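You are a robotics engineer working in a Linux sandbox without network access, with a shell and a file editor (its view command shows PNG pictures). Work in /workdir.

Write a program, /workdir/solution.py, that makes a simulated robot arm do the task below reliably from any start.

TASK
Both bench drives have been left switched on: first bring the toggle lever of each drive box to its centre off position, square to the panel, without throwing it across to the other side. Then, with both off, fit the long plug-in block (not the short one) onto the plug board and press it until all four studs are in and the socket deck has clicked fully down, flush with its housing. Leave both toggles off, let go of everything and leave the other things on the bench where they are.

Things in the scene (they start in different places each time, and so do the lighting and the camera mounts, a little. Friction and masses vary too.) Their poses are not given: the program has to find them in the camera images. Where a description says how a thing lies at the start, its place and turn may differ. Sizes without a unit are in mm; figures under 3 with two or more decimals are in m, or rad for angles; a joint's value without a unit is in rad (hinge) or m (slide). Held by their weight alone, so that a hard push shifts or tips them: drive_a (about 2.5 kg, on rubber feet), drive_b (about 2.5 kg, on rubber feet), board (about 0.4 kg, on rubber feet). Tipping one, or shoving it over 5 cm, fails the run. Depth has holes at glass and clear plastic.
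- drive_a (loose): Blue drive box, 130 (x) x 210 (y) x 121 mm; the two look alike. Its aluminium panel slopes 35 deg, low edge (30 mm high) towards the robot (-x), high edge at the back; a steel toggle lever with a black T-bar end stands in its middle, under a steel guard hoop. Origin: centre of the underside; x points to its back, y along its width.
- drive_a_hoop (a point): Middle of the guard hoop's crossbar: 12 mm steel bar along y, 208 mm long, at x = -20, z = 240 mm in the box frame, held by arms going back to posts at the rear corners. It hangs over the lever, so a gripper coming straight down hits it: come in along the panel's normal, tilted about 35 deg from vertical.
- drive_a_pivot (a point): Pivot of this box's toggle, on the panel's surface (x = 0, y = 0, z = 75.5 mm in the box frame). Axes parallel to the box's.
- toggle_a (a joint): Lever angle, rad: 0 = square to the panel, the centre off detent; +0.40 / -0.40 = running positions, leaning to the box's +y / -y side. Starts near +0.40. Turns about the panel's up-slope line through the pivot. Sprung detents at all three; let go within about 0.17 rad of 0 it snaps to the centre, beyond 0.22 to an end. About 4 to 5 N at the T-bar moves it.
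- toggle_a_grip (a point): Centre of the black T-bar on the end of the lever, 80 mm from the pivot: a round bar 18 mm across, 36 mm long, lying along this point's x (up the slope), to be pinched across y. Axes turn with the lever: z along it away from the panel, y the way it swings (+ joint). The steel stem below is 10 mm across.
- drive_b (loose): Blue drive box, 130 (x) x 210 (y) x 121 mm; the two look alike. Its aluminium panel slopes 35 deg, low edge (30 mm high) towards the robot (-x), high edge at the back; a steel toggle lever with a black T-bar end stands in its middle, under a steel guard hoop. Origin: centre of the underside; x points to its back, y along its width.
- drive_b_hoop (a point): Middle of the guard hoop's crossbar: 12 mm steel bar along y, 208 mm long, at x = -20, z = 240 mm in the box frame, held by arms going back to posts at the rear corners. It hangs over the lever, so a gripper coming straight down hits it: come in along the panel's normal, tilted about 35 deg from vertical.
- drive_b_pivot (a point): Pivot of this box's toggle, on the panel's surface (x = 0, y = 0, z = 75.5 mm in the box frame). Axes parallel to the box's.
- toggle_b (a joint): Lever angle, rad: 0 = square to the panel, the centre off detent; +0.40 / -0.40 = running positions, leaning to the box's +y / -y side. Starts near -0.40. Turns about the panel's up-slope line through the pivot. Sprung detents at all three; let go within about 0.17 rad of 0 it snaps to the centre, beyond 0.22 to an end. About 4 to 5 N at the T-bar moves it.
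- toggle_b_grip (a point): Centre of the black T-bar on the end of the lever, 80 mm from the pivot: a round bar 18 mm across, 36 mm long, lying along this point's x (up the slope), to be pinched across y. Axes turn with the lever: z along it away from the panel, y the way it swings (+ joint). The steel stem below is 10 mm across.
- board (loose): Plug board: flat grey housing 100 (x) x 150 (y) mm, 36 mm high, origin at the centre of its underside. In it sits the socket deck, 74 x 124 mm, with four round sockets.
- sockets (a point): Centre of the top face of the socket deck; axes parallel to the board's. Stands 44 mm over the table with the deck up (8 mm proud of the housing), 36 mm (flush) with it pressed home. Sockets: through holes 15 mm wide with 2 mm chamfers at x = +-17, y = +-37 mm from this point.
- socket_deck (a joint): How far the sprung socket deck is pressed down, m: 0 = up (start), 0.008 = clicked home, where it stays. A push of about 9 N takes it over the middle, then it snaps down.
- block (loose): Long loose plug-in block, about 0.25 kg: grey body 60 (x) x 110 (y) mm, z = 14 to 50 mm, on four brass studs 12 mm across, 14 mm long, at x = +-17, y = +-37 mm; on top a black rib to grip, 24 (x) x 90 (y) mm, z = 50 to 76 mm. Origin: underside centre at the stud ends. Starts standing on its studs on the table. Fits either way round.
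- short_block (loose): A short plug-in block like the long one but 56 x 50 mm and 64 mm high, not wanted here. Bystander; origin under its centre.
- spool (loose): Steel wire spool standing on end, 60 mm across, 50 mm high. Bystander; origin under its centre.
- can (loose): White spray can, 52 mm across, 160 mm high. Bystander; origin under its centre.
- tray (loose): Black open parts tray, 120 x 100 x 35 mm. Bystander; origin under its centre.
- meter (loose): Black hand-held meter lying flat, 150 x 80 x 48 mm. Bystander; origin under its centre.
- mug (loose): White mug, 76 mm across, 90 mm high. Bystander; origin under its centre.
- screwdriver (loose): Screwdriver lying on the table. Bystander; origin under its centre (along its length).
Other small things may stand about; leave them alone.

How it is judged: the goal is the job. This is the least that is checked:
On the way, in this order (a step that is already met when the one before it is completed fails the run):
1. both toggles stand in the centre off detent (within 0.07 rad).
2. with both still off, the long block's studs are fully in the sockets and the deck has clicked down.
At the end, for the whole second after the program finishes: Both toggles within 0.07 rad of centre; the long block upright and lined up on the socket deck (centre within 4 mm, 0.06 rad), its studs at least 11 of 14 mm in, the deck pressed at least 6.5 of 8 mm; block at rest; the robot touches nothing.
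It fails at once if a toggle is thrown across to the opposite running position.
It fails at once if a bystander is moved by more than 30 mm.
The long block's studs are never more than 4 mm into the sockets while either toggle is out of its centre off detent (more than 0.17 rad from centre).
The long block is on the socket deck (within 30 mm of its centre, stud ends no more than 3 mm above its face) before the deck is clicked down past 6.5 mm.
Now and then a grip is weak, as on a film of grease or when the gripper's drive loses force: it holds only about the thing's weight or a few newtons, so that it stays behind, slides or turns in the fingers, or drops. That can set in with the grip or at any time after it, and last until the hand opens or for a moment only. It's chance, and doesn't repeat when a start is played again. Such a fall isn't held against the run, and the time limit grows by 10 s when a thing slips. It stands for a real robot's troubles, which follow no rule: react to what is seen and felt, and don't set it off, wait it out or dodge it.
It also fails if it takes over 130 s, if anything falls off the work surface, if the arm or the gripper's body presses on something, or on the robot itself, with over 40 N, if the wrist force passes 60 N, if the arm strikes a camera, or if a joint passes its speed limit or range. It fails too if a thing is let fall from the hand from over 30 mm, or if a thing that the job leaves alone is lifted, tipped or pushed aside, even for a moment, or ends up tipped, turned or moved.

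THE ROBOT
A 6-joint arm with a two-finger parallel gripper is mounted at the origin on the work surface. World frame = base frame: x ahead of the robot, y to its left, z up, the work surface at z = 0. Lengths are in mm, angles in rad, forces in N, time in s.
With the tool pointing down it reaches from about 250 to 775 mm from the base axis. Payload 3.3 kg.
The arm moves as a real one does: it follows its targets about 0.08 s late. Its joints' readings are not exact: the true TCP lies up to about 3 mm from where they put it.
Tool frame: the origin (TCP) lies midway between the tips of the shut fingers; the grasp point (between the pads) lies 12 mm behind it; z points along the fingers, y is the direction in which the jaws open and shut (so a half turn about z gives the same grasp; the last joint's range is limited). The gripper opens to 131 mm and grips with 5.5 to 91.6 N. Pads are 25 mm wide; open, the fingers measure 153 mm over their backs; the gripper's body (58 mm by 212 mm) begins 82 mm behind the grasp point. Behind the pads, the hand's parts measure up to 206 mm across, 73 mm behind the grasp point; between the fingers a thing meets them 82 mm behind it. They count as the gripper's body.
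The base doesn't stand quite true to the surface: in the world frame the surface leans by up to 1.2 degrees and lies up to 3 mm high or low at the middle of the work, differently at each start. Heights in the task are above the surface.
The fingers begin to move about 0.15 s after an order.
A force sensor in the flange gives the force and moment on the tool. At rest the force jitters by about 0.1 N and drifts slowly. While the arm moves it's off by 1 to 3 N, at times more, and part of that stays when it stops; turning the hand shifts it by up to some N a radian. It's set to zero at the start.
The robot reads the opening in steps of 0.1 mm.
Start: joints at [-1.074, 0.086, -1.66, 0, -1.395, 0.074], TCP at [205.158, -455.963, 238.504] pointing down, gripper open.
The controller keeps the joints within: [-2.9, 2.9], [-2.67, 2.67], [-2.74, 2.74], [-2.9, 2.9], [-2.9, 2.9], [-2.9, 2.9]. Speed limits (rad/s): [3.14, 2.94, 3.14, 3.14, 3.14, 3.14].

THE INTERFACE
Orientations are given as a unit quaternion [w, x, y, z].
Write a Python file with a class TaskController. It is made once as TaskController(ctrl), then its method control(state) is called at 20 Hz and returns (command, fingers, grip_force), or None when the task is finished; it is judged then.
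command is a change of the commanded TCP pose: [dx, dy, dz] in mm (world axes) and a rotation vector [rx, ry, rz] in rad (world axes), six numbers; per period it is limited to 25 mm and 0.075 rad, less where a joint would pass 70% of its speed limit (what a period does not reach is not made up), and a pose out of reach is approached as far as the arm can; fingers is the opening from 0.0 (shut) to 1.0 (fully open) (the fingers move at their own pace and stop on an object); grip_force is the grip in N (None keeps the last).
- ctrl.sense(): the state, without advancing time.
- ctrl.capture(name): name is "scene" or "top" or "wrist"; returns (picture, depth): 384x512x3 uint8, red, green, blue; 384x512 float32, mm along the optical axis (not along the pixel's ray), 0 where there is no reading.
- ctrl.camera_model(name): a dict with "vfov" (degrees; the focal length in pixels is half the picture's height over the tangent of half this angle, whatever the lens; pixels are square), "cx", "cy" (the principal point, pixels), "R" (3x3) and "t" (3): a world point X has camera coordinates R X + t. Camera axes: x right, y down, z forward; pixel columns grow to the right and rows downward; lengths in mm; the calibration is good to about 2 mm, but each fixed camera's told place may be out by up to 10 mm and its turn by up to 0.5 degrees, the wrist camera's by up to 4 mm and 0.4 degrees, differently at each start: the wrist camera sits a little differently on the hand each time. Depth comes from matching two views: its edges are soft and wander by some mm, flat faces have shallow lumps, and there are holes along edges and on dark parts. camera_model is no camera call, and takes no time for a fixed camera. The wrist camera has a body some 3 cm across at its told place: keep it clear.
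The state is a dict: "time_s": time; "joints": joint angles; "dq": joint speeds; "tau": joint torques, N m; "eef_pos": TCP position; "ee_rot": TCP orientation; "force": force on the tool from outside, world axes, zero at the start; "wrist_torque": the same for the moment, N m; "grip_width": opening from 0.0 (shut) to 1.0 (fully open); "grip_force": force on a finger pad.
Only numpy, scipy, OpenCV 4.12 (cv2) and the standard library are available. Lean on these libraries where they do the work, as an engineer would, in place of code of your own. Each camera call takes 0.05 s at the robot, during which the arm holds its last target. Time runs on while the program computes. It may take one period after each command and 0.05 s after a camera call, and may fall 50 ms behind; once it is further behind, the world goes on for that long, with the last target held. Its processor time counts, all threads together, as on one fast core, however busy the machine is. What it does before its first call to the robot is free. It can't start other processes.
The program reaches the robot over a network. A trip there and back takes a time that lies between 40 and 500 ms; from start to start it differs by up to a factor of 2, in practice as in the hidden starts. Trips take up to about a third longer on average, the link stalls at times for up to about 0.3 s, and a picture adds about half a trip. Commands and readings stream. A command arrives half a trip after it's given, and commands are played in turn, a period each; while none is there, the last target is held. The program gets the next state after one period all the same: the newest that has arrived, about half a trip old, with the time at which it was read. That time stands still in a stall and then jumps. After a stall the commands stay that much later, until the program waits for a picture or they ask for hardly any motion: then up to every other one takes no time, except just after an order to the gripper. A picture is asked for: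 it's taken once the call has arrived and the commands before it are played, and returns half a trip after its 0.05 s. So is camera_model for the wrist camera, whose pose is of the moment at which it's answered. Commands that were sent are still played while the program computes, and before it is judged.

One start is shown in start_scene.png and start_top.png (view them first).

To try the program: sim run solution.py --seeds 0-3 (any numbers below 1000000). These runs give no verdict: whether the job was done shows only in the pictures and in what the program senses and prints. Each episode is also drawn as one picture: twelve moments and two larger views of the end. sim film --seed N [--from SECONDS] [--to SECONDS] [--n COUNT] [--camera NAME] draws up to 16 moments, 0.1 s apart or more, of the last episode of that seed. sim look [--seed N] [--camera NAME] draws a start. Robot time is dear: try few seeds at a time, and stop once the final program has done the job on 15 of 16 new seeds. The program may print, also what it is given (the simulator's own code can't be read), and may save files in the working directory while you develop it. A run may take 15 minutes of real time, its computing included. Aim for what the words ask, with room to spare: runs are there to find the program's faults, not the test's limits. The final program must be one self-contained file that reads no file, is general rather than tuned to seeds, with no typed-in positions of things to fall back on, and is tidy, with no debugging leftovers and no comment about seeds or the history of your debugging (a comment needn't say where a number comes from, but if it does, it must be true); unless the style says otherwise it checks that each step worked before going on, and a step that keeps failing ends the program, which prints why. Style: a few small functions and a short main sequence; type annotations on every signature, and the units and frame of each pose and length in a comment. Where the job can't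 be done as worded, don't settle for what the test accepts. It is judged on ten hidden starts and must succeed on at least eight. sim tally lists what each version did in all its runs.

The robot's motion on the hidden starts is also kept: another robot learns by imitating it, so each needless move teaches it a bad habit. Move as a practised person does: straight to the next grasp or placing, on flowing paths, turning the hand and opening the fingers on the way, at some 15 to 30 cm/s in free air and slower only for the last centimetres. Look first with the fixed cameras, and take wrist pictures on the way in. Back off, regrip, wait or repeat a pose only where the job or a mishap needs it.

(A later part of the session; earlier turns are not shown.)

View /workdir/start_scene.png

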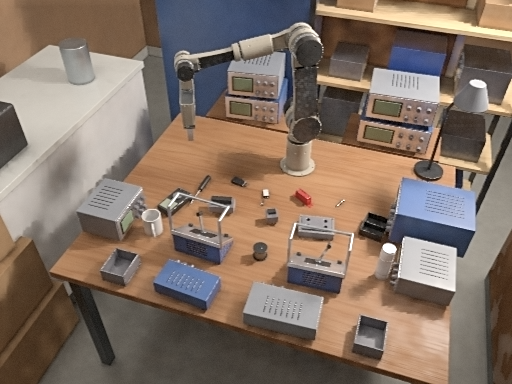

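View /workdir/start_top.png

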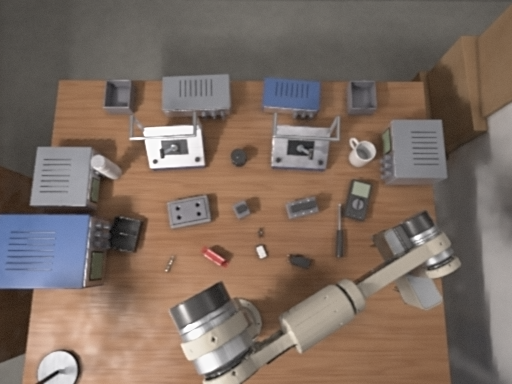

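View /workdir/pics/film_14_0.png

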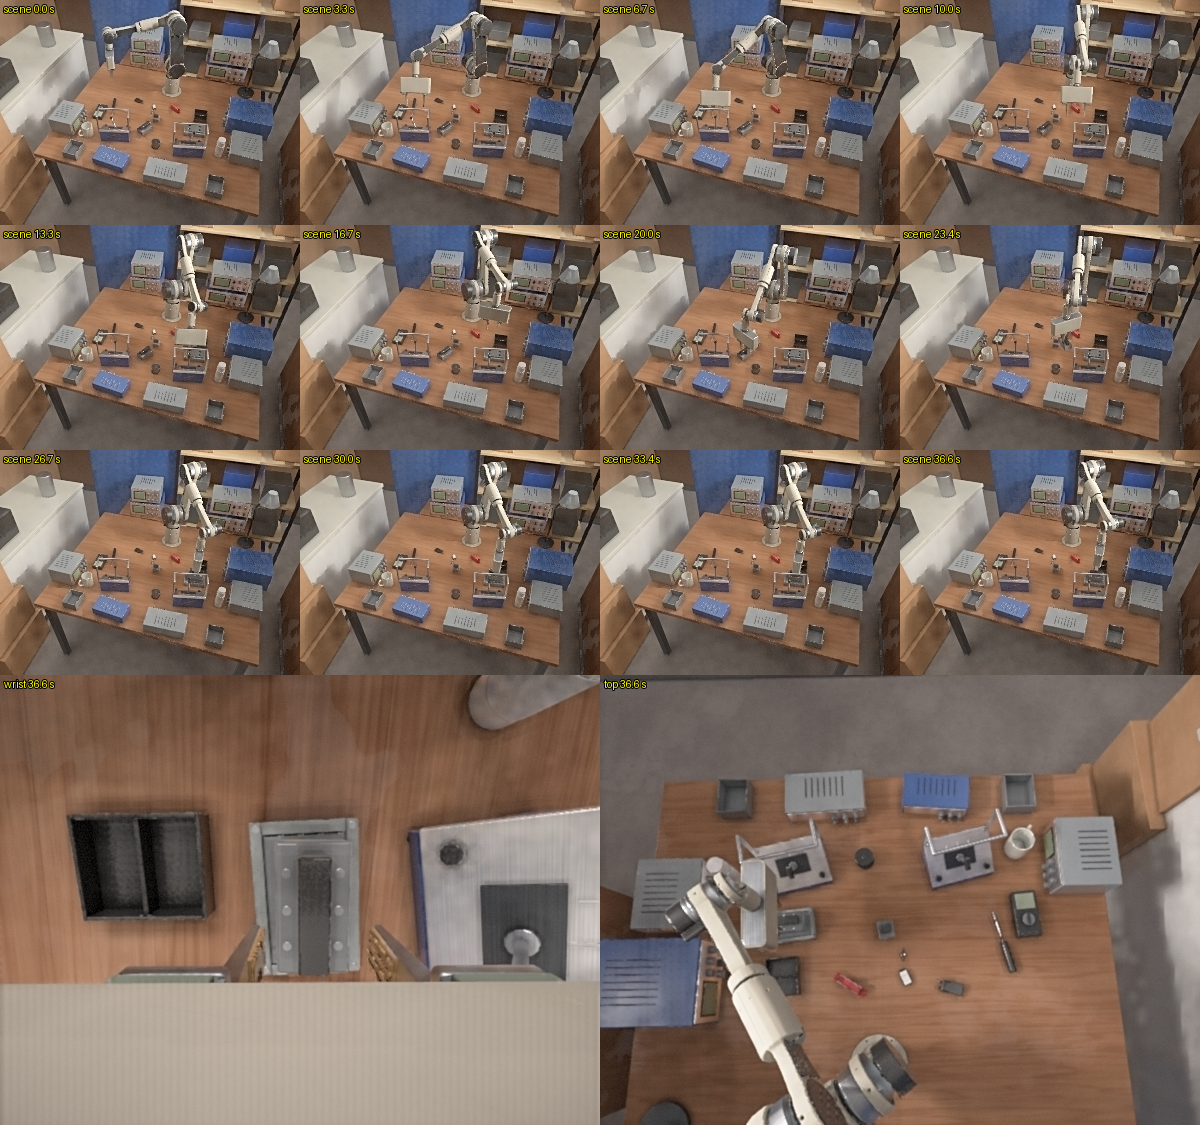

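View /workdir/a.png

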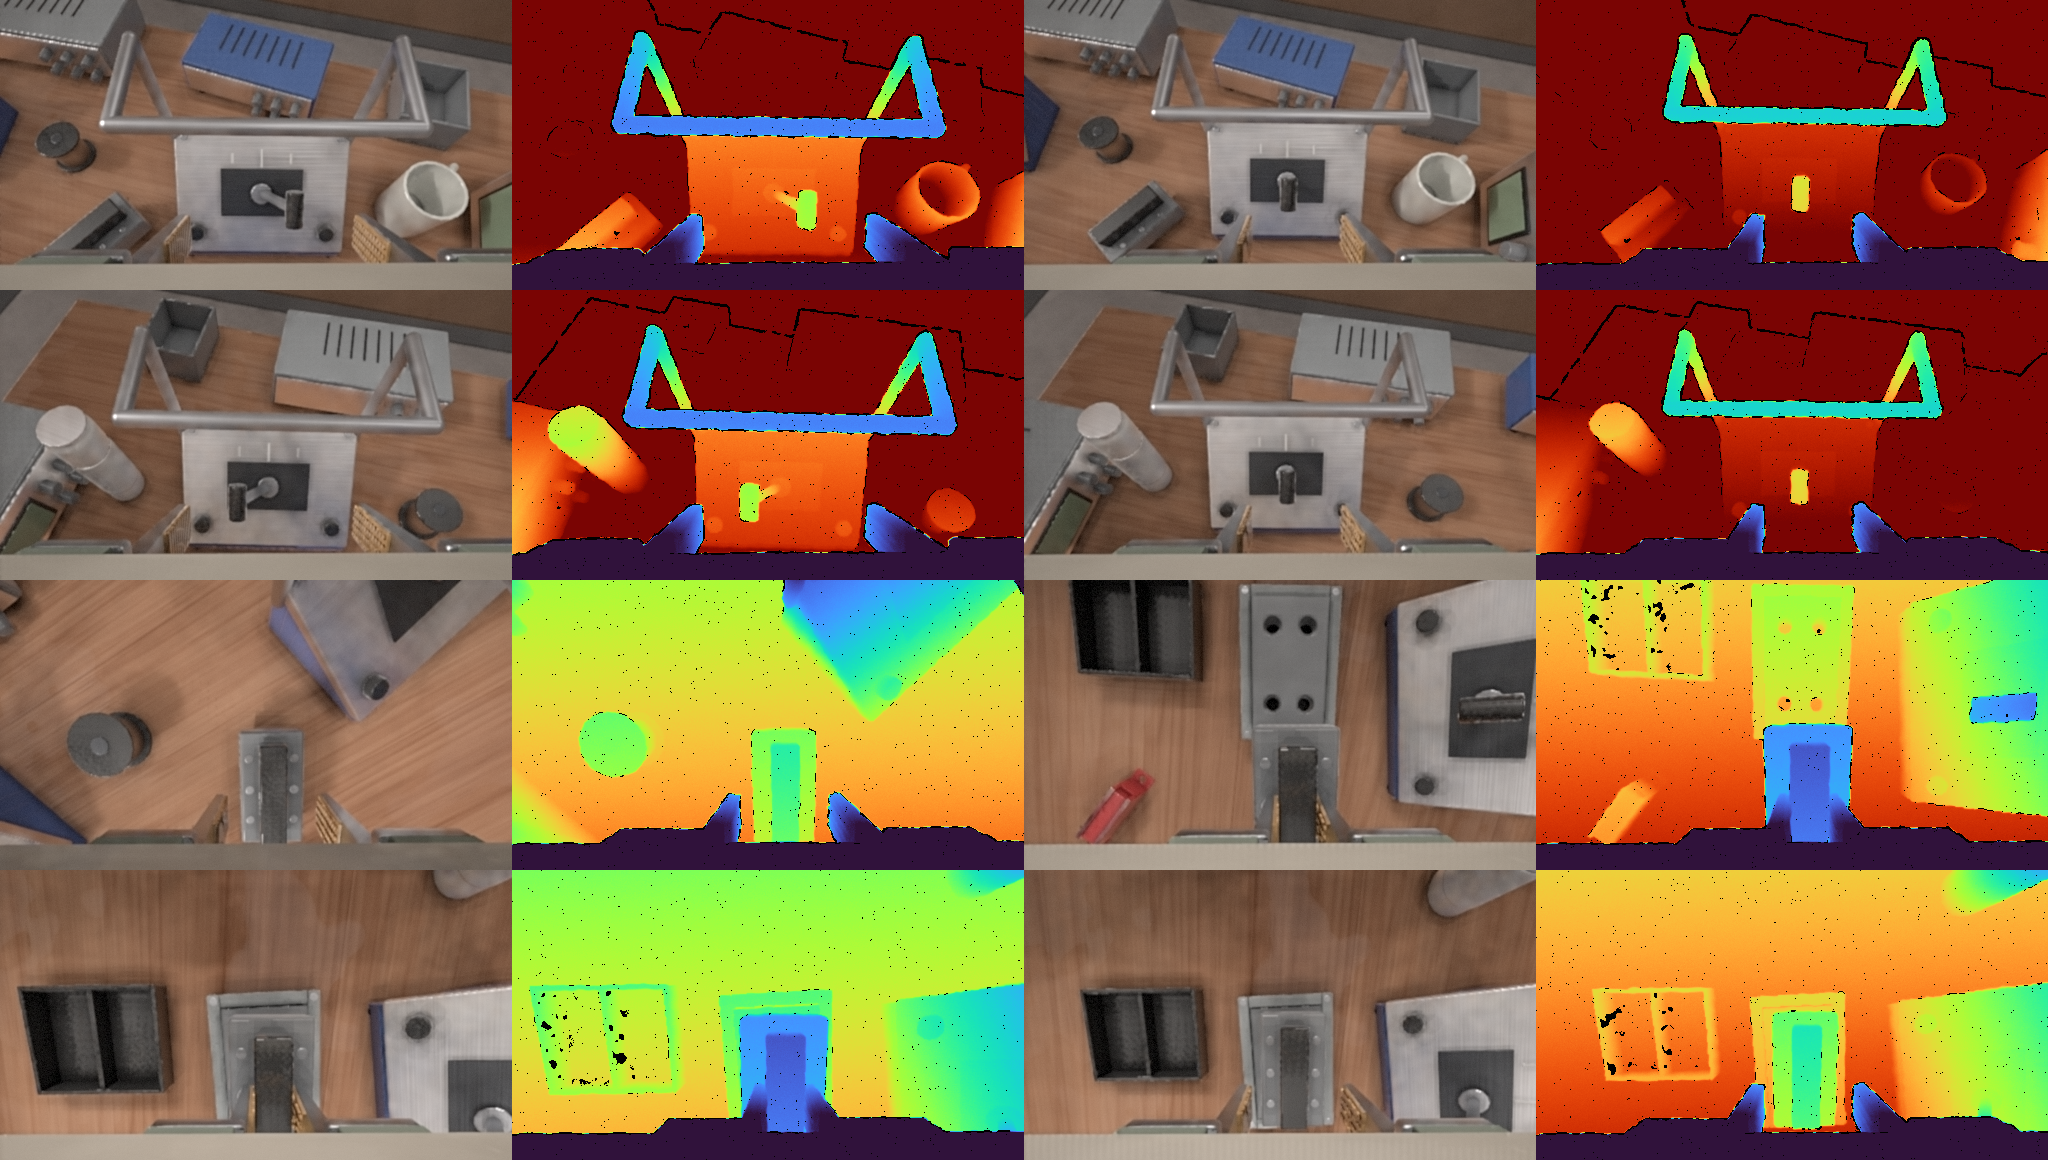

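```bash
cd /workdir; cat > t4.py <<'E'
from base import *
import pickle
def ortho(v,T,z,w=70,h=95,s=4):
    c=np.array([[-w,-h],[w,-h],[w,h],[-w,h]],'f4')
    H=cv2.getPerspectiveTransform(v.project(apply(T,np.c_[c,[z]*4])).astype('f4'),(c+np.float32([w,h]))*s)
    return cv2.warpPerspective(v.picture[...,::-1].copy(),H,(2*w*s,2*h*s),flags=cv2.INTER_CUBIC)
def P(x,y): return (int((x+70)*4),int((y+95)*4))
rows=[]
for f in ('57788','32646'):
    log,pics=pickle.load(open(f'data/e{f}.pkl','rb')); o=[]
    for tag,im,dep,m,C,M,g in pics:
        v=View(im,dep,m,C)
        if tag=='board':
            bo=fit(v,BOARD,g); a=ortho(v,bo,44)
            for x,y,_ in SOCKETS: cv2.circle(a,P(x,y),30,(0,255,0))
            cv2.rectangle(a,P(-37,-62),P(37,62),(0,255,0)); o.append(a)
        if tag in('block','board'):
            b=fit(v,BLOCK,g if tag=='block' else M@inv(pose((0,0,56),(0,0,np.pi/2))@DOWN))
            a=ortho(v,b,76); cv2.rectangle(a,P(-12,-45),P(12,45),(0,255,0)); o.append(a[:,130:-130])
            a=ortho(v,b,50); cv2.rectangle(a,P(-30,-55),P(30,55),(0,255,0)); o.append(a[:,100:-100])
    rows.append(np.hstack(o))
cv2.imwrite('a.png',cv2.convertScaleAbs(np.vstack(rows),alpha=1.4))
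for st,T,op in log[25:110]: print(st['time_s'],op,round(st['grip_width']*131,1),round(st['grip_force'],1),st['force'].round(1),(st['eef_pos']-T[:3,3]).round(1))
E
python3 t4.py
```

View /workdir/a.png

```text
2.3417 110 110.0 0.0 [-0.1  1.9  1. ] [-141.1  -61.5   16.5]
2.3917 110 110.0 0.0 [0.8 1.6 1.7] [-141.9  -61.8   16.6]
2.4417 110 110.0 0.0 [-0.8  0.4  0.8] [-141.9  -61.8   16.7]
2.4917 110 110.0 0.0 [0.7 2.2 0.5] [-141.2  -61.5   16.6]
2.5417 110 110.0 0.0 [-0.2  2.2  0.9] [-139.7  -60.8   16.5]
2.5917 110 110.0 0.0 [0.3 3.1 0.8] [-137.4  -59.8   16.3]
2.6417 110 110.0 0.0 [1.2 2.  1.2] [-134.5  -58.5   16. ]
2.6917 110 110.0 0.0 [0.2 1.2 1.3] [-130.8  -56.9   16.2]
2.7417 110 110.0 0.0 [-0.5  1.3  3.3] [-126.4  -55.    16.9]
2.7917 110 110.0 0.0 [-0.2  2.5  2.9] [-122.   -53.1   17.5]
2.8417 110 110.0 0.0 [0.3 1.8 1.4] [-117.2  -51.2   17.6]
2.8917 110 110.0 0.0 [-0.6  3.1  1.8] [-111.2  -48.6   17.1]
2.9417 110 110.0 0.0 [-0.9  1.8  2.3] [-104.7  -45.2   15.7]
2.9917 110 110.0 0.0 [-1.3  2.5  0.5] [-97.9 -41.   13.5]
3.0417 110 110.0 0.0 [-0.7  1.9 -0. ] [-90.6 -36.8  11.4]
3.0917 110 110.0 0.0 [-0.6  3.2 -1. ] [-82.4 -32.8  10. ]
3.1417 110 110.0 0.0 [-0.4  3.1  1.4] [-73.5 -29.    8.9]
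3.1917 110 110.0 0.0 [ 0.6  2.8 -0.3] [-64.1 -25.1   8. ]
3.2417 110 110.0 0.0 [-0.3  4.1 -0.4] [-54.9 -21.2   7.1]
3.2917 110 110.0 0.0 [0.4 4.3 0.2] [-46.3 -17.5   6.1]
4.125 110 110.0 0.0 [-1.2  3.8  1.1] [-0.6 -0.1  0.8]
4.175 110 110.0 0.0 [-1.   3.9  1.3] [-2.2 -0.4  3.1]
4.225 110 110.0 0.0 [-1.   3.8  0.9] [-5.  -0.8  6.9]
4.275 110 110.0 0.0 [-1.1  3.9  1. ] [-8.5 -1.3 12.1]
4.325 110 110.0 0.0 [-1.2  3.9  1.2] [-13.   -2.   18.4]
4.375 110 110.0 0.0 [-1.1  4.   1.3] [-18.   -2.7  25.5]
4.425 110 110.0 0.0 [-1.1  3.7  1.3] [-23.4  -3.5  33.1]
4.475 110 110.0 0.0 [-1.2  3.9  1.2] [-28.9  -4.3  40.9]
4.525 110 110.0 0.0 [-1.   4.   1.2] [-34.3  -5.   48.5]
4.575 110 110.0 0.0 [-0.9  3.9  1.2] [-39.3  -5.8  55.6]
4.625 110 110.0 0.0 [-1.2  3.8  1.2] [-43.8  -6.4  61.9]
4.675 110 110.0 0.0 [-1.5  3.7  1.1] [-47.4  -7.   67. ]
4.725 110 110.0 0.0 [-1.5  3.6  2. ] [-49.7  -7.6  70.4]
4.775 110 110.0 0.0 [-1.5  3.5  2.8] [-49.9  -8.   71.4]
4.825 110 110.0 0.0 [-1.4  3.9  2.3] [-47.9  -8.   69.3]
4.875 0 110.0 0.0 [-0.9  3.5  3. ] [-44.3  -7.5  64.5]
4.925 0 110.0 0.0 [-1.7  3.6  1.5] [-40.   -6.7  58.1]
4.975 0 110.0 0.0 [-1.6  3.   2.8] [-35.2  -5.8  50.6]
5.025 0 110.0 0.0 [-1.3  3.   1.7] [-30.   -4.7  42.4]
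5.075 0 110.0 0.0 [-1.7  4.   1.3] [-24.6  -3.6  34.1]
5.125 0 110.0 0.0 [-0.2  3.   1.7] [-19.3  -2.6  26. ]
5.175 0 110.0 0.0 [-0.9  2.8  1.3] [-14.2  -1.6  18.4]
5.225 0 110.0 0.0 [-0.2  4.7  1. ] [-9.7 -0.8 11.5]
5.275 0 110.0 0.0 [0.1 3.2 0.3] [-5.9 -0.1  5.8]
5.325 0 110.0 0.0 [-1.1  3.5  1.1] [-2.9  0.4  1.5]
5.375 0 110.0 0.0 [-0.5  3.5 -0.2] [-1.   0.6 -1.2]
5.425 0 110.0 0.0 [-0.4  3.4  0.4] [-0.1  0.7 -2.2]
5.475 0 110.0 0.0 [-1.2  3.3  1.6] [ 0.2  0.5 -2. ]
5.525 0 109.7 0.0 [-0.8  3.3  1.6] [ 0.2  0.5 -2. ]
5.575 0 103.6 0.0 [-1.1  3.4  1.6] [ 0.2  0.5 -2. ]
5.625 0 93.9 0.0 [-1.   3.6  1.6] [ 0.2  0.5 -2. ]
5.675 0 82.8 0.0 [-0.9  3.7  1.6] [ 0.2  0.4 -2. ]
5.725 0 71.3 2.9 [-1.3  2.7  2.9] [ 0.2  0.5 -2. ]
5.775 0 59.8 4.2 [-8.2 11.9  7.8] [ 0.3  0.7 -1.6]
5.825 0 48.2 3.0 [-6.3  9.4  6.2] [ 0.5  0.6 -1.1]
5.875 0 36.5 0.0 [-1.1  3.1  1.5] [ 0.5  0.4 -0.9]
5.925 0 24.8 0.0 [-1.2  3.5  1.2] [ 0.5  0.4 -0.8]
5.975 0 17.5 20.0 [-2.   0.8  1.5] [ 0.8 -0.1 -0.7]
6.025 0 17.5 20.0 [-2.2  0.6 -0.1] [ 0.8 -0.1 -0.7]
6.075 0 17.5 20.0 [-1.6  0.7 -0.7] [ 0.8 -0.1 -0.6]
6.125 0 17.5 20.0 [-1.2  0.8 -1.9] [ 0.8 -0.1 -0.7]
6.175 0 17.5 20.0 [-1.1  0.8 -2.9] [ 0.8 -0.1 -0.6]
6.225 0 17.5 20.0 [-0.5  0.9 -3.9] [ 0.8 -0.1 -0.6]
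6.275 0 17.5 20.0 [-0.4  0.8 -4.6] [ 0.8 -0.1 -0.6]
6.325 0 17.5 20.0 [ 0.   0.9 -5.8] [ 0.8 -0.1 -0.6]
6.375 0 17.5 20.0 [-0.   1.1 -6.5] [ 0.8 -0.1 -0.6]
6.425 0 17.5 20.0 [ 0.6  1.2 -7.3] [ 0.8 -0.1 -0.5]
6.475 0 17.5 20.0 [ 0.9  1.2 -8.1] [ 0.8 -0.1 -0.5]
6.525 0 17.5 20.0 [ 1.1  0.9 -9.1] [ 0.8 -0.1 -0.5]
6.575 0 17.5 20.0 [ 1.   1.4 -9.5] [ 0.8 -0.1 -0.5]
6.625 60 17.5 20.0 [  1.6   1.6 -10.3] [ 0.8 -0.1 -0.5]
6.675 60 17.5 20.0 [  1.9   1.3 -11.3] [ 0.8 -0.1 -0.5]
6.725 60 17.5 20.0 [  2.1   1.3 -11.5] [ 0.8 -0.1 -0.4]
6.775 60 17.5 20.0 [  2.2   1.9 -12.2] [ 0.8 -0.1 -0.4]
6.825 60 17.5 20.0 [  2.4   2.1 -12.4] [ 0.8 -0.1 -0.4]
6.875 60 17.5 20.0 [  2.5   2.5 -12.8] [ 0.8 -0.1 -0.4]
6.925 60 17.5 20.0 [  2.5   2.7 -13. ] [ 0.7 -0.2 -0.4]
6.975 60 17.5 20.0 [  2.5   2.7 -13.2] [ 0.7 -0.1 -0.3]
7.025 60 17.5 20.0 [  2.6   2.9 -13.3] [ 1.9  0.2 -2.1]
7.075 60 17.5 20.0 [  2.8   3.  -13.2] [ 5.3  1.1 -7.2]
7.125 60 17.5 20.0 [  2.9   3.  -13.3] [ 10.6   2.6 -15.4]
7.175 60 17.5 20.0 [  2.9   3.1 -13.7] [ 17.6   4.5 -26.2]
7.225 60 17.5 20.0 [  3.    2.9 -13.7] [ 25.7   6.7 -38.6]
7.275 60 17.9 3.9 [-0.2  3.  -8.1] [ 34.4   9.1 -52. ]
7.325 60 23.9 0.0 [-1.8  4.  -0.1] [ 43.3  11.4 -64.9]
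```

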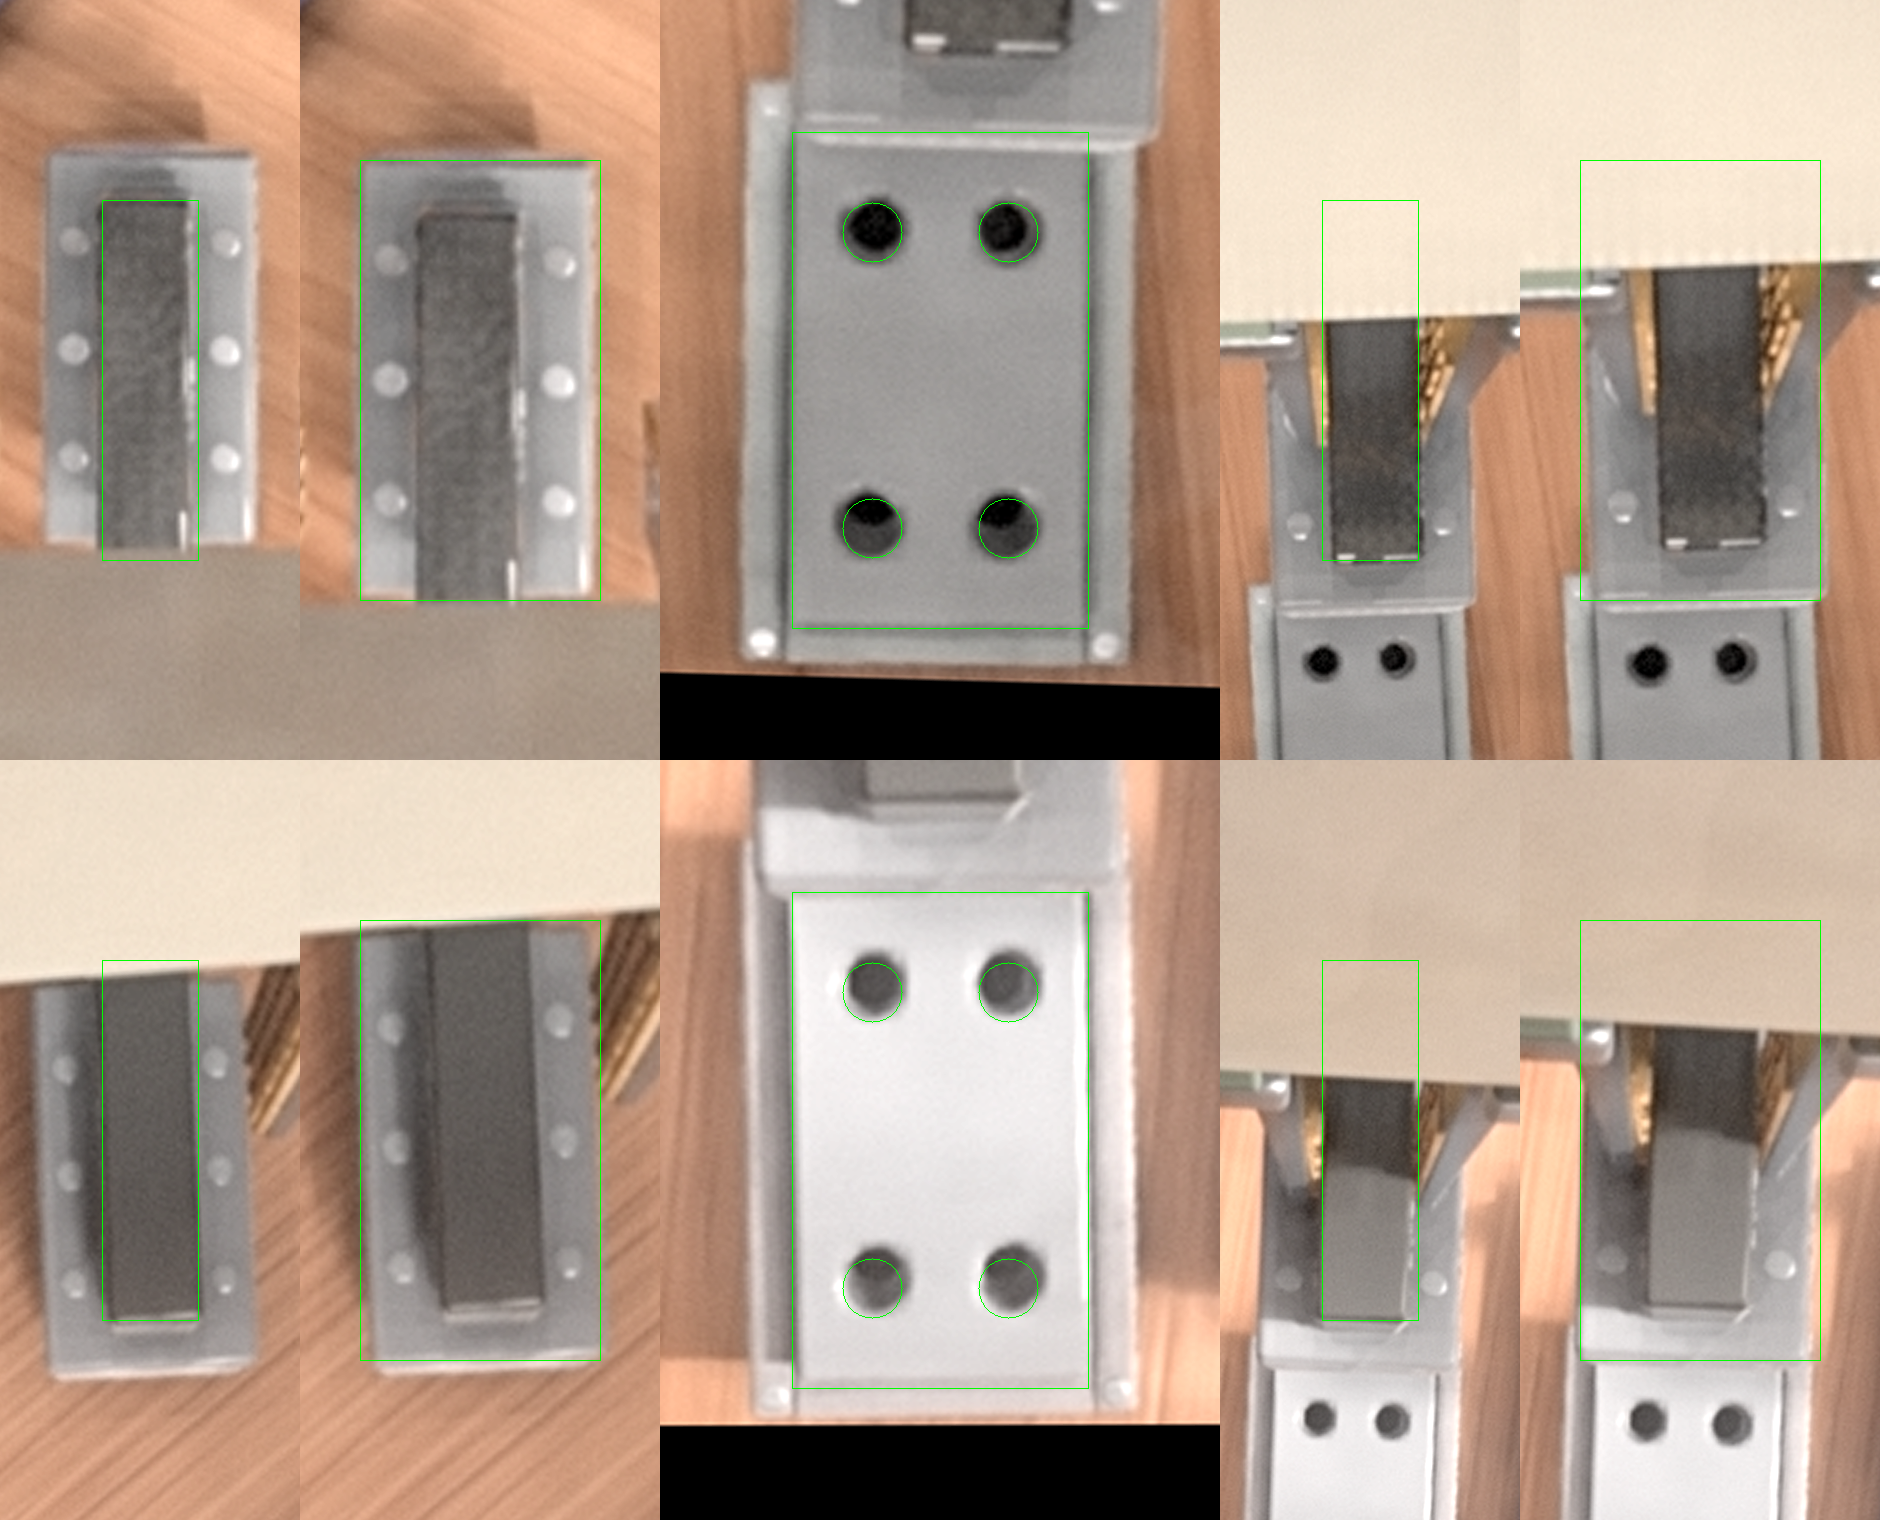

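```bash
cd /workdir; cat > t5.py <<'E'
from base import *
import pickle
np.set_printoptions(precision=2,suppress=True,linewidth=200)
log,pics=pickle.load(open('data/e57788.pkl','rb'))
for st,T,op in log:
    if 26<st['time_s']<33.3: print(st['time_s'],st['eef_pos'],T[:3,3],st['force'])
log+=pickle.load(open('data/e32646.pkl','rb'))[0]
def fk(q,p):
    return pose((0,0,p[0]),(0,0,q[0]))@pose((p[5],0,0),(0,q[1],0))@pose((0,p[1],p[2]),(0,-q[2],0))@pose((p[6],0,p[3]),(0,0,S[0]*q[3]))@pose((0,p[7],0),(0,-q[4],0))@pose((0,0,p[4]),(0,0,S[1]*q[5]+np.pi))
for S in ((1,1),(-1,1)):
    r=least_squares(lambda p:np.concatenate([fk(s['joints'],p)[:3,3]-s['eef_pos'] for s,_,_ in log[::10]]),[250,0,400,400,350,0,0,0]);print(r.x,abs(r.fun).max())
    s=log[60][0];print(fk(s['joints'],r.x)[:3,:3].T@Rotation.from_quat(s['ee_rot'],scalar_first=True).as_matrix())
E
python3 t5.py
```

```text
26.0083 [418.7  272.07 132.96] [421.36 274.32 113.06] [-4.59 -6.34 -2.49]
26.0583 [418.44 274.76 131.95] [421.36 274.32 113.06] [-4.28 -7.42 -1.99]
26.1 [418.79 275.18 131.47] [421.36 274.32 113.06] [-3.75 -9.75 -1.96]
26.1583 [420.32 275.85 130.91] [421.36 274.32 113.06] [-3.48 -9.79 -2.74]
26.2 [421.8  276.64 129.87] [421.36 274.32 113.06] [-3.84 -9.05 -1.8 ]
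26.25 [422.81 277.2  127.06] [421.36 274.32 113.06] [-3.06 -8.61 -0.61]
26.3083 [422.55 276.93 122.08] [421.36 274.32 113.06] [-3.01 -8.48 -2.28]
26.35 [421.85 276.39 118.37] [421.36 274.32 113.06] [-3.07 -9.24 -2.55]
26.4083 [420.85 275.6  114.35] [421.36 274.32 113.06] [-3.32 -9.12 -3.14]
26.45 [420.44 275.19 112.85] [421.36 274.32 113.06] [-3.54 -8.97 -2.99]
26.5 [420.49 274.94 112.42] [421.36 274.32 113.06] [-3.49 -8.41 -1.93]
26.5583 [420.72 274.77 112.45] [421.36 274.32 113.06] [-3.34 -8.08 -2.07]
26.6083 [420.84 274.61 112.45] [421.36 274.32 113.06] [-3.42 -8.73 -1.76]
27.3 [421.1  274.22 112.46] [421.11 274.23 112.33] [-3.44 -8.72 -2.19]
27.3417 [421.11 274.22 112.45] [421.13 274.24 111.96] [-3.44 -8.69 -1.95]
27.4 [421.11 274.21 112.45] [421.18 274.27 111.41] [-3.44 -8.79 -2.15]
27.4417 [421.09 274.22 112.45] [421.23 274.3  110.76] [-3.77 -8.48 -2.12]
27.4917 [421.1  274.2  112.45] [421.27 274.33 110.11] [-3.33 -8.51 -2.07]
27.55 [421.08 274.23 112.45] [421.32 274.35 109.56] [-3.68 -8.7  -2.11]
27.5917 [421.1  274.22 112.45] [421.34 274.37 109.19] [-3.45 -8.59 -2.06]
27.6417 [421.1  274.22 112.45] [421.35 274.37 109.07] [-3.6  -8.72 -2.26]
27.6917 [421.11 274.24 112.46] [421.35 274.37 109.07] [-3.34 -8.63 -2.26]
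27.7417 [421.12 274.24 112.44] [421.35 274.37 109.07] [-3.8  -8.93 -2.27]
27.7917 [421.43 274.46 112.45] [421.35 274.37 109.07] [-3.63 -8.48 -2.01]
27.85 [421.87 274.8  112.45] [421.35 274.37 109.07] [-4.17 -8.57 -2.01]
27.8917 [422.22 275.06 112.46] [421.35 274.37 109.07] [-3.59 -8.62 -2.08]
27.95 [422.71 275.41 112.48] [421.35 274.37 109.07] [-3.74 -8.91 -1.85]
28.0 [423.05 275.66 112.48] [421.35 274.37 109.07] [-3.72 -8.53 -1.97]
28.0417 [423.23 275.78 112.45] [421.35 274.37 109.07] [-3.43 -8.55 -1.52]
28.0917 [423.18 275.75 112.2 ] [421.35 274.37 109.07] [-3.29 -8.38 -2.02]
28.15 [422.83 275.48 111.65] [421.35 274.37 109.07] [-3.23 -8.44 -2.75]
28.1917 [422.56 275.31 111.23] [421.35 274.37 108.99] [-3.85 -8.71 -2.1 ]
28.25 [422.29 275.08 110.74] [421.35 274.38 108.77] [-3.7  -8.68 -2.59]
28.2917 [422.13 274.97 110.45] [421.35 274.38 108.45] [-3.68 -8.26 -1.97]
28.3417 [422.02 274.88 110.23] [421.35 274.39 108.07] [-3.54 -8.24 -1.86]
28.3917 [421.98 274.78 110.06] [421.35 274.39 107.68] [-3.4  -8.47 -2.03]
28.4417 [421.96 274.69 109.98] [421.35 274.39 107.36] [-3.43 -8.57 -1.92]
28.5 [421.92 274.66 109.9 ] [421.35 274.4  107.14] [-3.4  -8.74 -2.07]
28.55 [421.88 274.62 109.85] [421.35 274.4  107.07] [-3.18 -8.47 -2.22]
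28.5917 [421.86 274.62 109.81] [421.35 274.4  107.07] [-3.29 -8.53 -2.11]
28.65 [421.8  274.54 109.69] [421.35 274.4  107.07] [-2.83 -8.61 -1.86]
28.7 [421.82 274.58 109.49] [421.35 274.4  107.07] [-3.15 -8.42 -1.72]
28.7417 [421.87 274.61 109.21] [421.35 274.4  107.07] [-3.54 -8.24 -1.78]
28.8 [421.86 274.59 108.73] [421.35 274.4  107.07] [-3.21 -8.38 -1.82]
28.85 [421.8  274.57 108.29] [421.35 274.4  107.07] [-3.39 -8.36 -2.2 ]
28.9 [421.75 274.51 107.91] [421.35 274.4  107.07] [-3.59 -8.65 -1.89]
28.95 [421.7  274.48 107.63] [421.35 274.4  107.07] [-3.36 -8.31 -1.97]
29.0 [421.71 274.48 107.54] [421.35 274.4  107.07] [-3.17 -8.53 -1.87]
29.05 [421.72 274.5  107.55] [421.35 274.4  107.07] [-3.76 -8.31 -1.84]
29.0917 [421.72 274.49 107.55] [421.35 274.4  106.99] [-3.59 -8.5  -2.01]
29.15 [421.73 274.49 107.54] [421.35 274.4  106.77] [-3.38 -8.61 -1.92]
29.1917 [421.7  274.49 107.53] [421.35 274.41 106.45] [-3.65 -8.68 -1.85]
29.2417 [421.71 274.49 107.55] [421.35 274.41 106.07] [-3.52 -8.52 -1.87]
29.3 [421.71 274.48 107.53] [421.35 274.42 105.68] [-3.33 -8.42 -2.13]
29.3417 [421.72 274.48 107.54] [421.35 274.42 105.36] [-3.46 -8.42 -1.78]
29.4 [421.71 274.48 107.54] [421.35 274.42 105.14] [-3.4  -8.59 -1.88]
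29.45 [421.71 274.48 107.53] [421.35 274.42 105.07] [-3.68 -8.34 -1.94]
29.5 [421.71 274.48 107.54] [421.35 274.42 105.07] [-3.47 -8.21 -1.73]
29.55 [421.71 274.49 107.53] [421.35 274.42 105.07] [-3.57 -8.57 -1.97]
29.5917 [421.85 274.61 107.54] [421.35 274.42 105.07] [-3.95 -8.41 -1.97]
29.6417 [422.08 274.76 107.47] [421.35 274.42 105.07] [-3.22 -8.35 -2.25]
29.6917 [422.1  274.76 107.15] [421.35 274.42 105.07] [-3.05 -9.04 -0.69]
29.75 [422.09 274.74 106.71] [421.35 274.42 105.07] [-2.86 -8.66  1.06]
29.8 [422.1  274.74 106.42] [421.35 274.42 105.07] [-3.28 -9.11  2.22]
29.8417 [422.12 274.75 106.28] [421.35 274.42 105.07] [-3.07 -9.55  2.77]
29.9 [422.12 274.76 106.17] [421.35 274.42 105.07] [-3.16 -9.19  3.  ]
29.95 [422.12 274.74 106.15] [421.35 274.42 105.07] [-3.19 -9.36  3.19]
29.9917 [422.1  274.73 106.12] [421.35 274.42 104.99] [-3.07 -9.11  3.34]
30.0417 [422.1  274.72 106.09] [421.35 274.43 104.77] [-3.11 -9.47  3.62]
30.1 [422.09 274.73 106.06] [421.34 274.43 104.45] [-2.83 -9.38  3.82]
30.15 [422.09 274.74 106.05] [421.34 274.44 104.07] [-2.94 -9.44  3.83]
30.15 [422.09 274.74 106.05] [421.34 274.44 103.68] [-2.94 -9.44  3.83]
30.15 [422.09 274.74 106.05] [421.34 274.45 103.36] [-2.94 -9.44  3.83]
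30.15 [422.09 274.74 106.05] [421.34 274.45 103.14] [-2.94 -9.44  3.83]
30.35 [422.06 274.7  105.99] [421.34 274.45 103.07] [-2.41 -9.07  3.71]
30.3917 [422.05 274.7  105.93] [421.34 274.45 103.07] [-2.36 -9.28  4.13]
30.4417 [422.06 274.69 105.84] [421.34 274.45 103.07] [-2.17 -9.31  4.61]
30.5 [422.07 274.71 105.77] [421.34 274.45 103.07] [-2.04 -9.16  4.67]
30.5417 [422.07 274.7  105.74] [421.34 274.45 103.07] [-2.13 -9.32  4.96]
30.5917 [422.08 274.71 105.67] [421.34 274.45 103.07] [-2.21 -9.27  5.22]
30.65 [422.09 274.71 105.41] [421.34 274.45 103.07] [-2.31 -9.42  5.86]
30.7 [422.07 274.72 105.08] [421.34 274.45 103.07] [-2.49 -9.36  6.34]
30.7417 [422.09 274.71 104.78] [421.34 274.45 103.07] [-2.81 -9.08  6.27]
30.8 [422.07 274.7  104.31] [421.34 274.45 103.07] [-2.46 -9.09  4.74]
30.8417 [422.03 274.68 103.95] [421.34 274.45 103.07] [-2.03 -8.44  3.12]
30.8917 [421.82 274.54 103.49] [421.34 274.45 102.99] [-3.52 -8.23 -0.3 ]
30.95 [421.37 274.21 102.9 ] [421.34 274.45 102.77] [-3.87 -8.7  -1.49]
31.0 [421.15 274.03 102.62] [421.34 274.46 102.45] [-3.7  -8.74 -1.94]
31.05 [421.15 274.04 102.62] [421.34 274.46 102.07] [-3.5  -8.34 -1.93]
31.0917 [421.14 274.02 102.6 ] [421.34 274.47 101.68] [-3.23 -8.6  -2.15]
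31.1417 [421.13 274.03 102.61] [421.34 274.47 101.36] [-3.31 -8.43 -1.87]
31.2 [421.13 274.04 102.61] [421.34 274.47 101.14] [-3.29 -8.5  -1.86]
31.25 [421.15 274.04 102.62] [421.34 274.48 101.07] [-3.18 -8.58 -2.18]
31.3 [421.15 274.03 102.61] [421.34 274.48 101.07] [-3.51 -8.52 -1.64]
31.3417 [421.14 274.04 102.62] [421.34 274.48 101.07] [-3.51 -8.6  -1.79]
31.3917 [421.12 274.03 102.6 ] [421.34 274.48 101.07] [-3.44 -8.58 -1.81]
31.4417 [421.14 274.04 102.6 ] [421.34 274.48 101.07] [-3.28 -8.57 -1.79]
31.5 [421.25 274.11 102.6 ] [421.34 274.48 101.07] [-3.61 -8.53 -1.77]
31.5417 [421.53 274.32 102.61] [421.34 274.48 101.07] [-3.37 -8.48 -1.51]
31.5917 [421.8  274.53 102.55] [421.34 274.48 101.07] [-3.58 -8.48 -1.88]
31.6417 [421.96 274.63 102.39] [421.34 274.48 101.07] [-3.75 -8.49 -1.88]
31.6917 [421.97 274.67 102.17] [421.34 274.48 101.07] [-3.56 -8.28 -2.08]
31.75 [421.99 274.66 102.03] [421.34 274.48 101.07] [-3.65 -8.29 -1.9 ]
31.7917 [421.98 274.65 101.98] [421.34 274.48 100.91] [-3.59 -8.5  -1.94]
31.85 [422.   274.67 101.95] [421.34 274.48 100.48] [-3.57 -8.23 -1.69]
31.8917 [421.99 274.67 101.93] [421.34 274.49  99.83] [-3.37 -8.39 -1.84]
31.9417 [422.   274.68 101.93] [421.33 274.5   99.07] [-3.45 -8.43 -1.93]
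31.9917 [422.01 274.67 101.91] [421.33 274.51  98.3 ] [-3.27 -8.76 -1.83]
32.05 [422.02 274.67 101.92] [421.33 274.52  97.65] [-3.54 -8.69 -1.88]
32.1 [422.01 274.67 101.9 ] [421.33 274.52  97.22] [-3.41 -8.61 -1.98]
32.15 [422.02 274.68 101.9 ] [421.33 274.53  97.07] [-3.28 -8.63 -1.66]
32.1917 [422.   274.7  101.88] [421.33 274.53  97.07] [-3.52 -8.59 -1.73]
32.2417 [421.99 274.8  101.83] [421.33 274.53  97.07] [-3.56 -8.44 -2.02]
32.3 [422.1  274.94 101.63] [421.33 274.53  97.07] [-3.05 -8.61 -1.62]
32.35 [422.13 274.95 101.11] [421.33 274.53  97.07] [-3.87 -8.39 -1.98]
32.4 [422.06 274.89 100.31] [421.33 274.53  97.07] [-3.43 -8.03 -1.85]
32.45 [421.93 274.77  99.39] [421.33 274.53  97.07] [-3.54 -8.92 -0.62]
32.4917 [421.98 274.77  98.94] [421.33 274.53  97.07] [ -3.19 -10.59   8.54]
32.5417 [422.02 274.79  98.79] [421.33 274.53  97.07] [ -3.87 -12.02  11.7 ]
32.6 [422.06 274.84  98.79] [421.33 274.53  97.07] [ -4.38 -11.75  11.88]
32.6417 [422.1  274.87  98.8 ] [421.33 274.53  97.07] [ -4.67 -12.02  12.37]
32.6917 [422.1  274.87  98.8 ] [421.33 274.53  96.95] [ -4.98 -12.04  12.14]
32.7417 [422.1  274.86  98.79] [421.33 274.53  96.63] [ -4.53 -11.64  12.06]
32.8 [422.11 274.86  98.79] [421.33 274.54  96.14] [ -4.52 -11.87  11.91]
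32.85 [422.11 274.88  98.81] [421.33 274.55  95.57] [ -4.92 -12.06  12.17]
32.9 [422.1  274.87  98.8 ] [421.33 274.55  94.99] [ -4.72 -11.71  12.21]
32.9417 [422.1  274.88  98.8 ] [421.33 274.56  94.51] [ -4.69 -11.75  12.09]
32.9917 [422.11 274.87  98.79] [421.33 274.56  94.18] [ -4.48 -11.98  11.98]
33.0417 [422.11 274.88  98.8 ] [421.32 274.56  94.07] [ -4.53 -11.98  12.06]
33.1 [422.09 274.87  98.8 ] [421.32 274.56  94.07] [ -4.64 -11.85  12.37]
33.15 [422.11 274.85  98.79] [421.32 274.56  94.07] [ -4.5  -11.86  12.29]
33.1917 [422.17 274.92  98.79] [421.32 274.56  94.07] [ -4.72 -11.88  12.53]
33.2417 [422.26 274.97  98.71] [421.32 274.56  94.07] [ -5.66 -12.81  15.82]
[278.99  13.48 391.76 472.2  348.3   -0.    -0.   -50.44] 1.816147232602816e-11
[[ 1.  0. -0.]
 [ 0.  1.  0.]
 [-0. -0.  1.]]
[-172.26  -17.74   90.03  244.87  -91.46  196.94 -269.44   -5.66] 161.3907635162265
[[ 0.31 -0.48  0.82]
 [ 0.73  0.67  0.12]
 [-0.61  0.56  0.56]]
```

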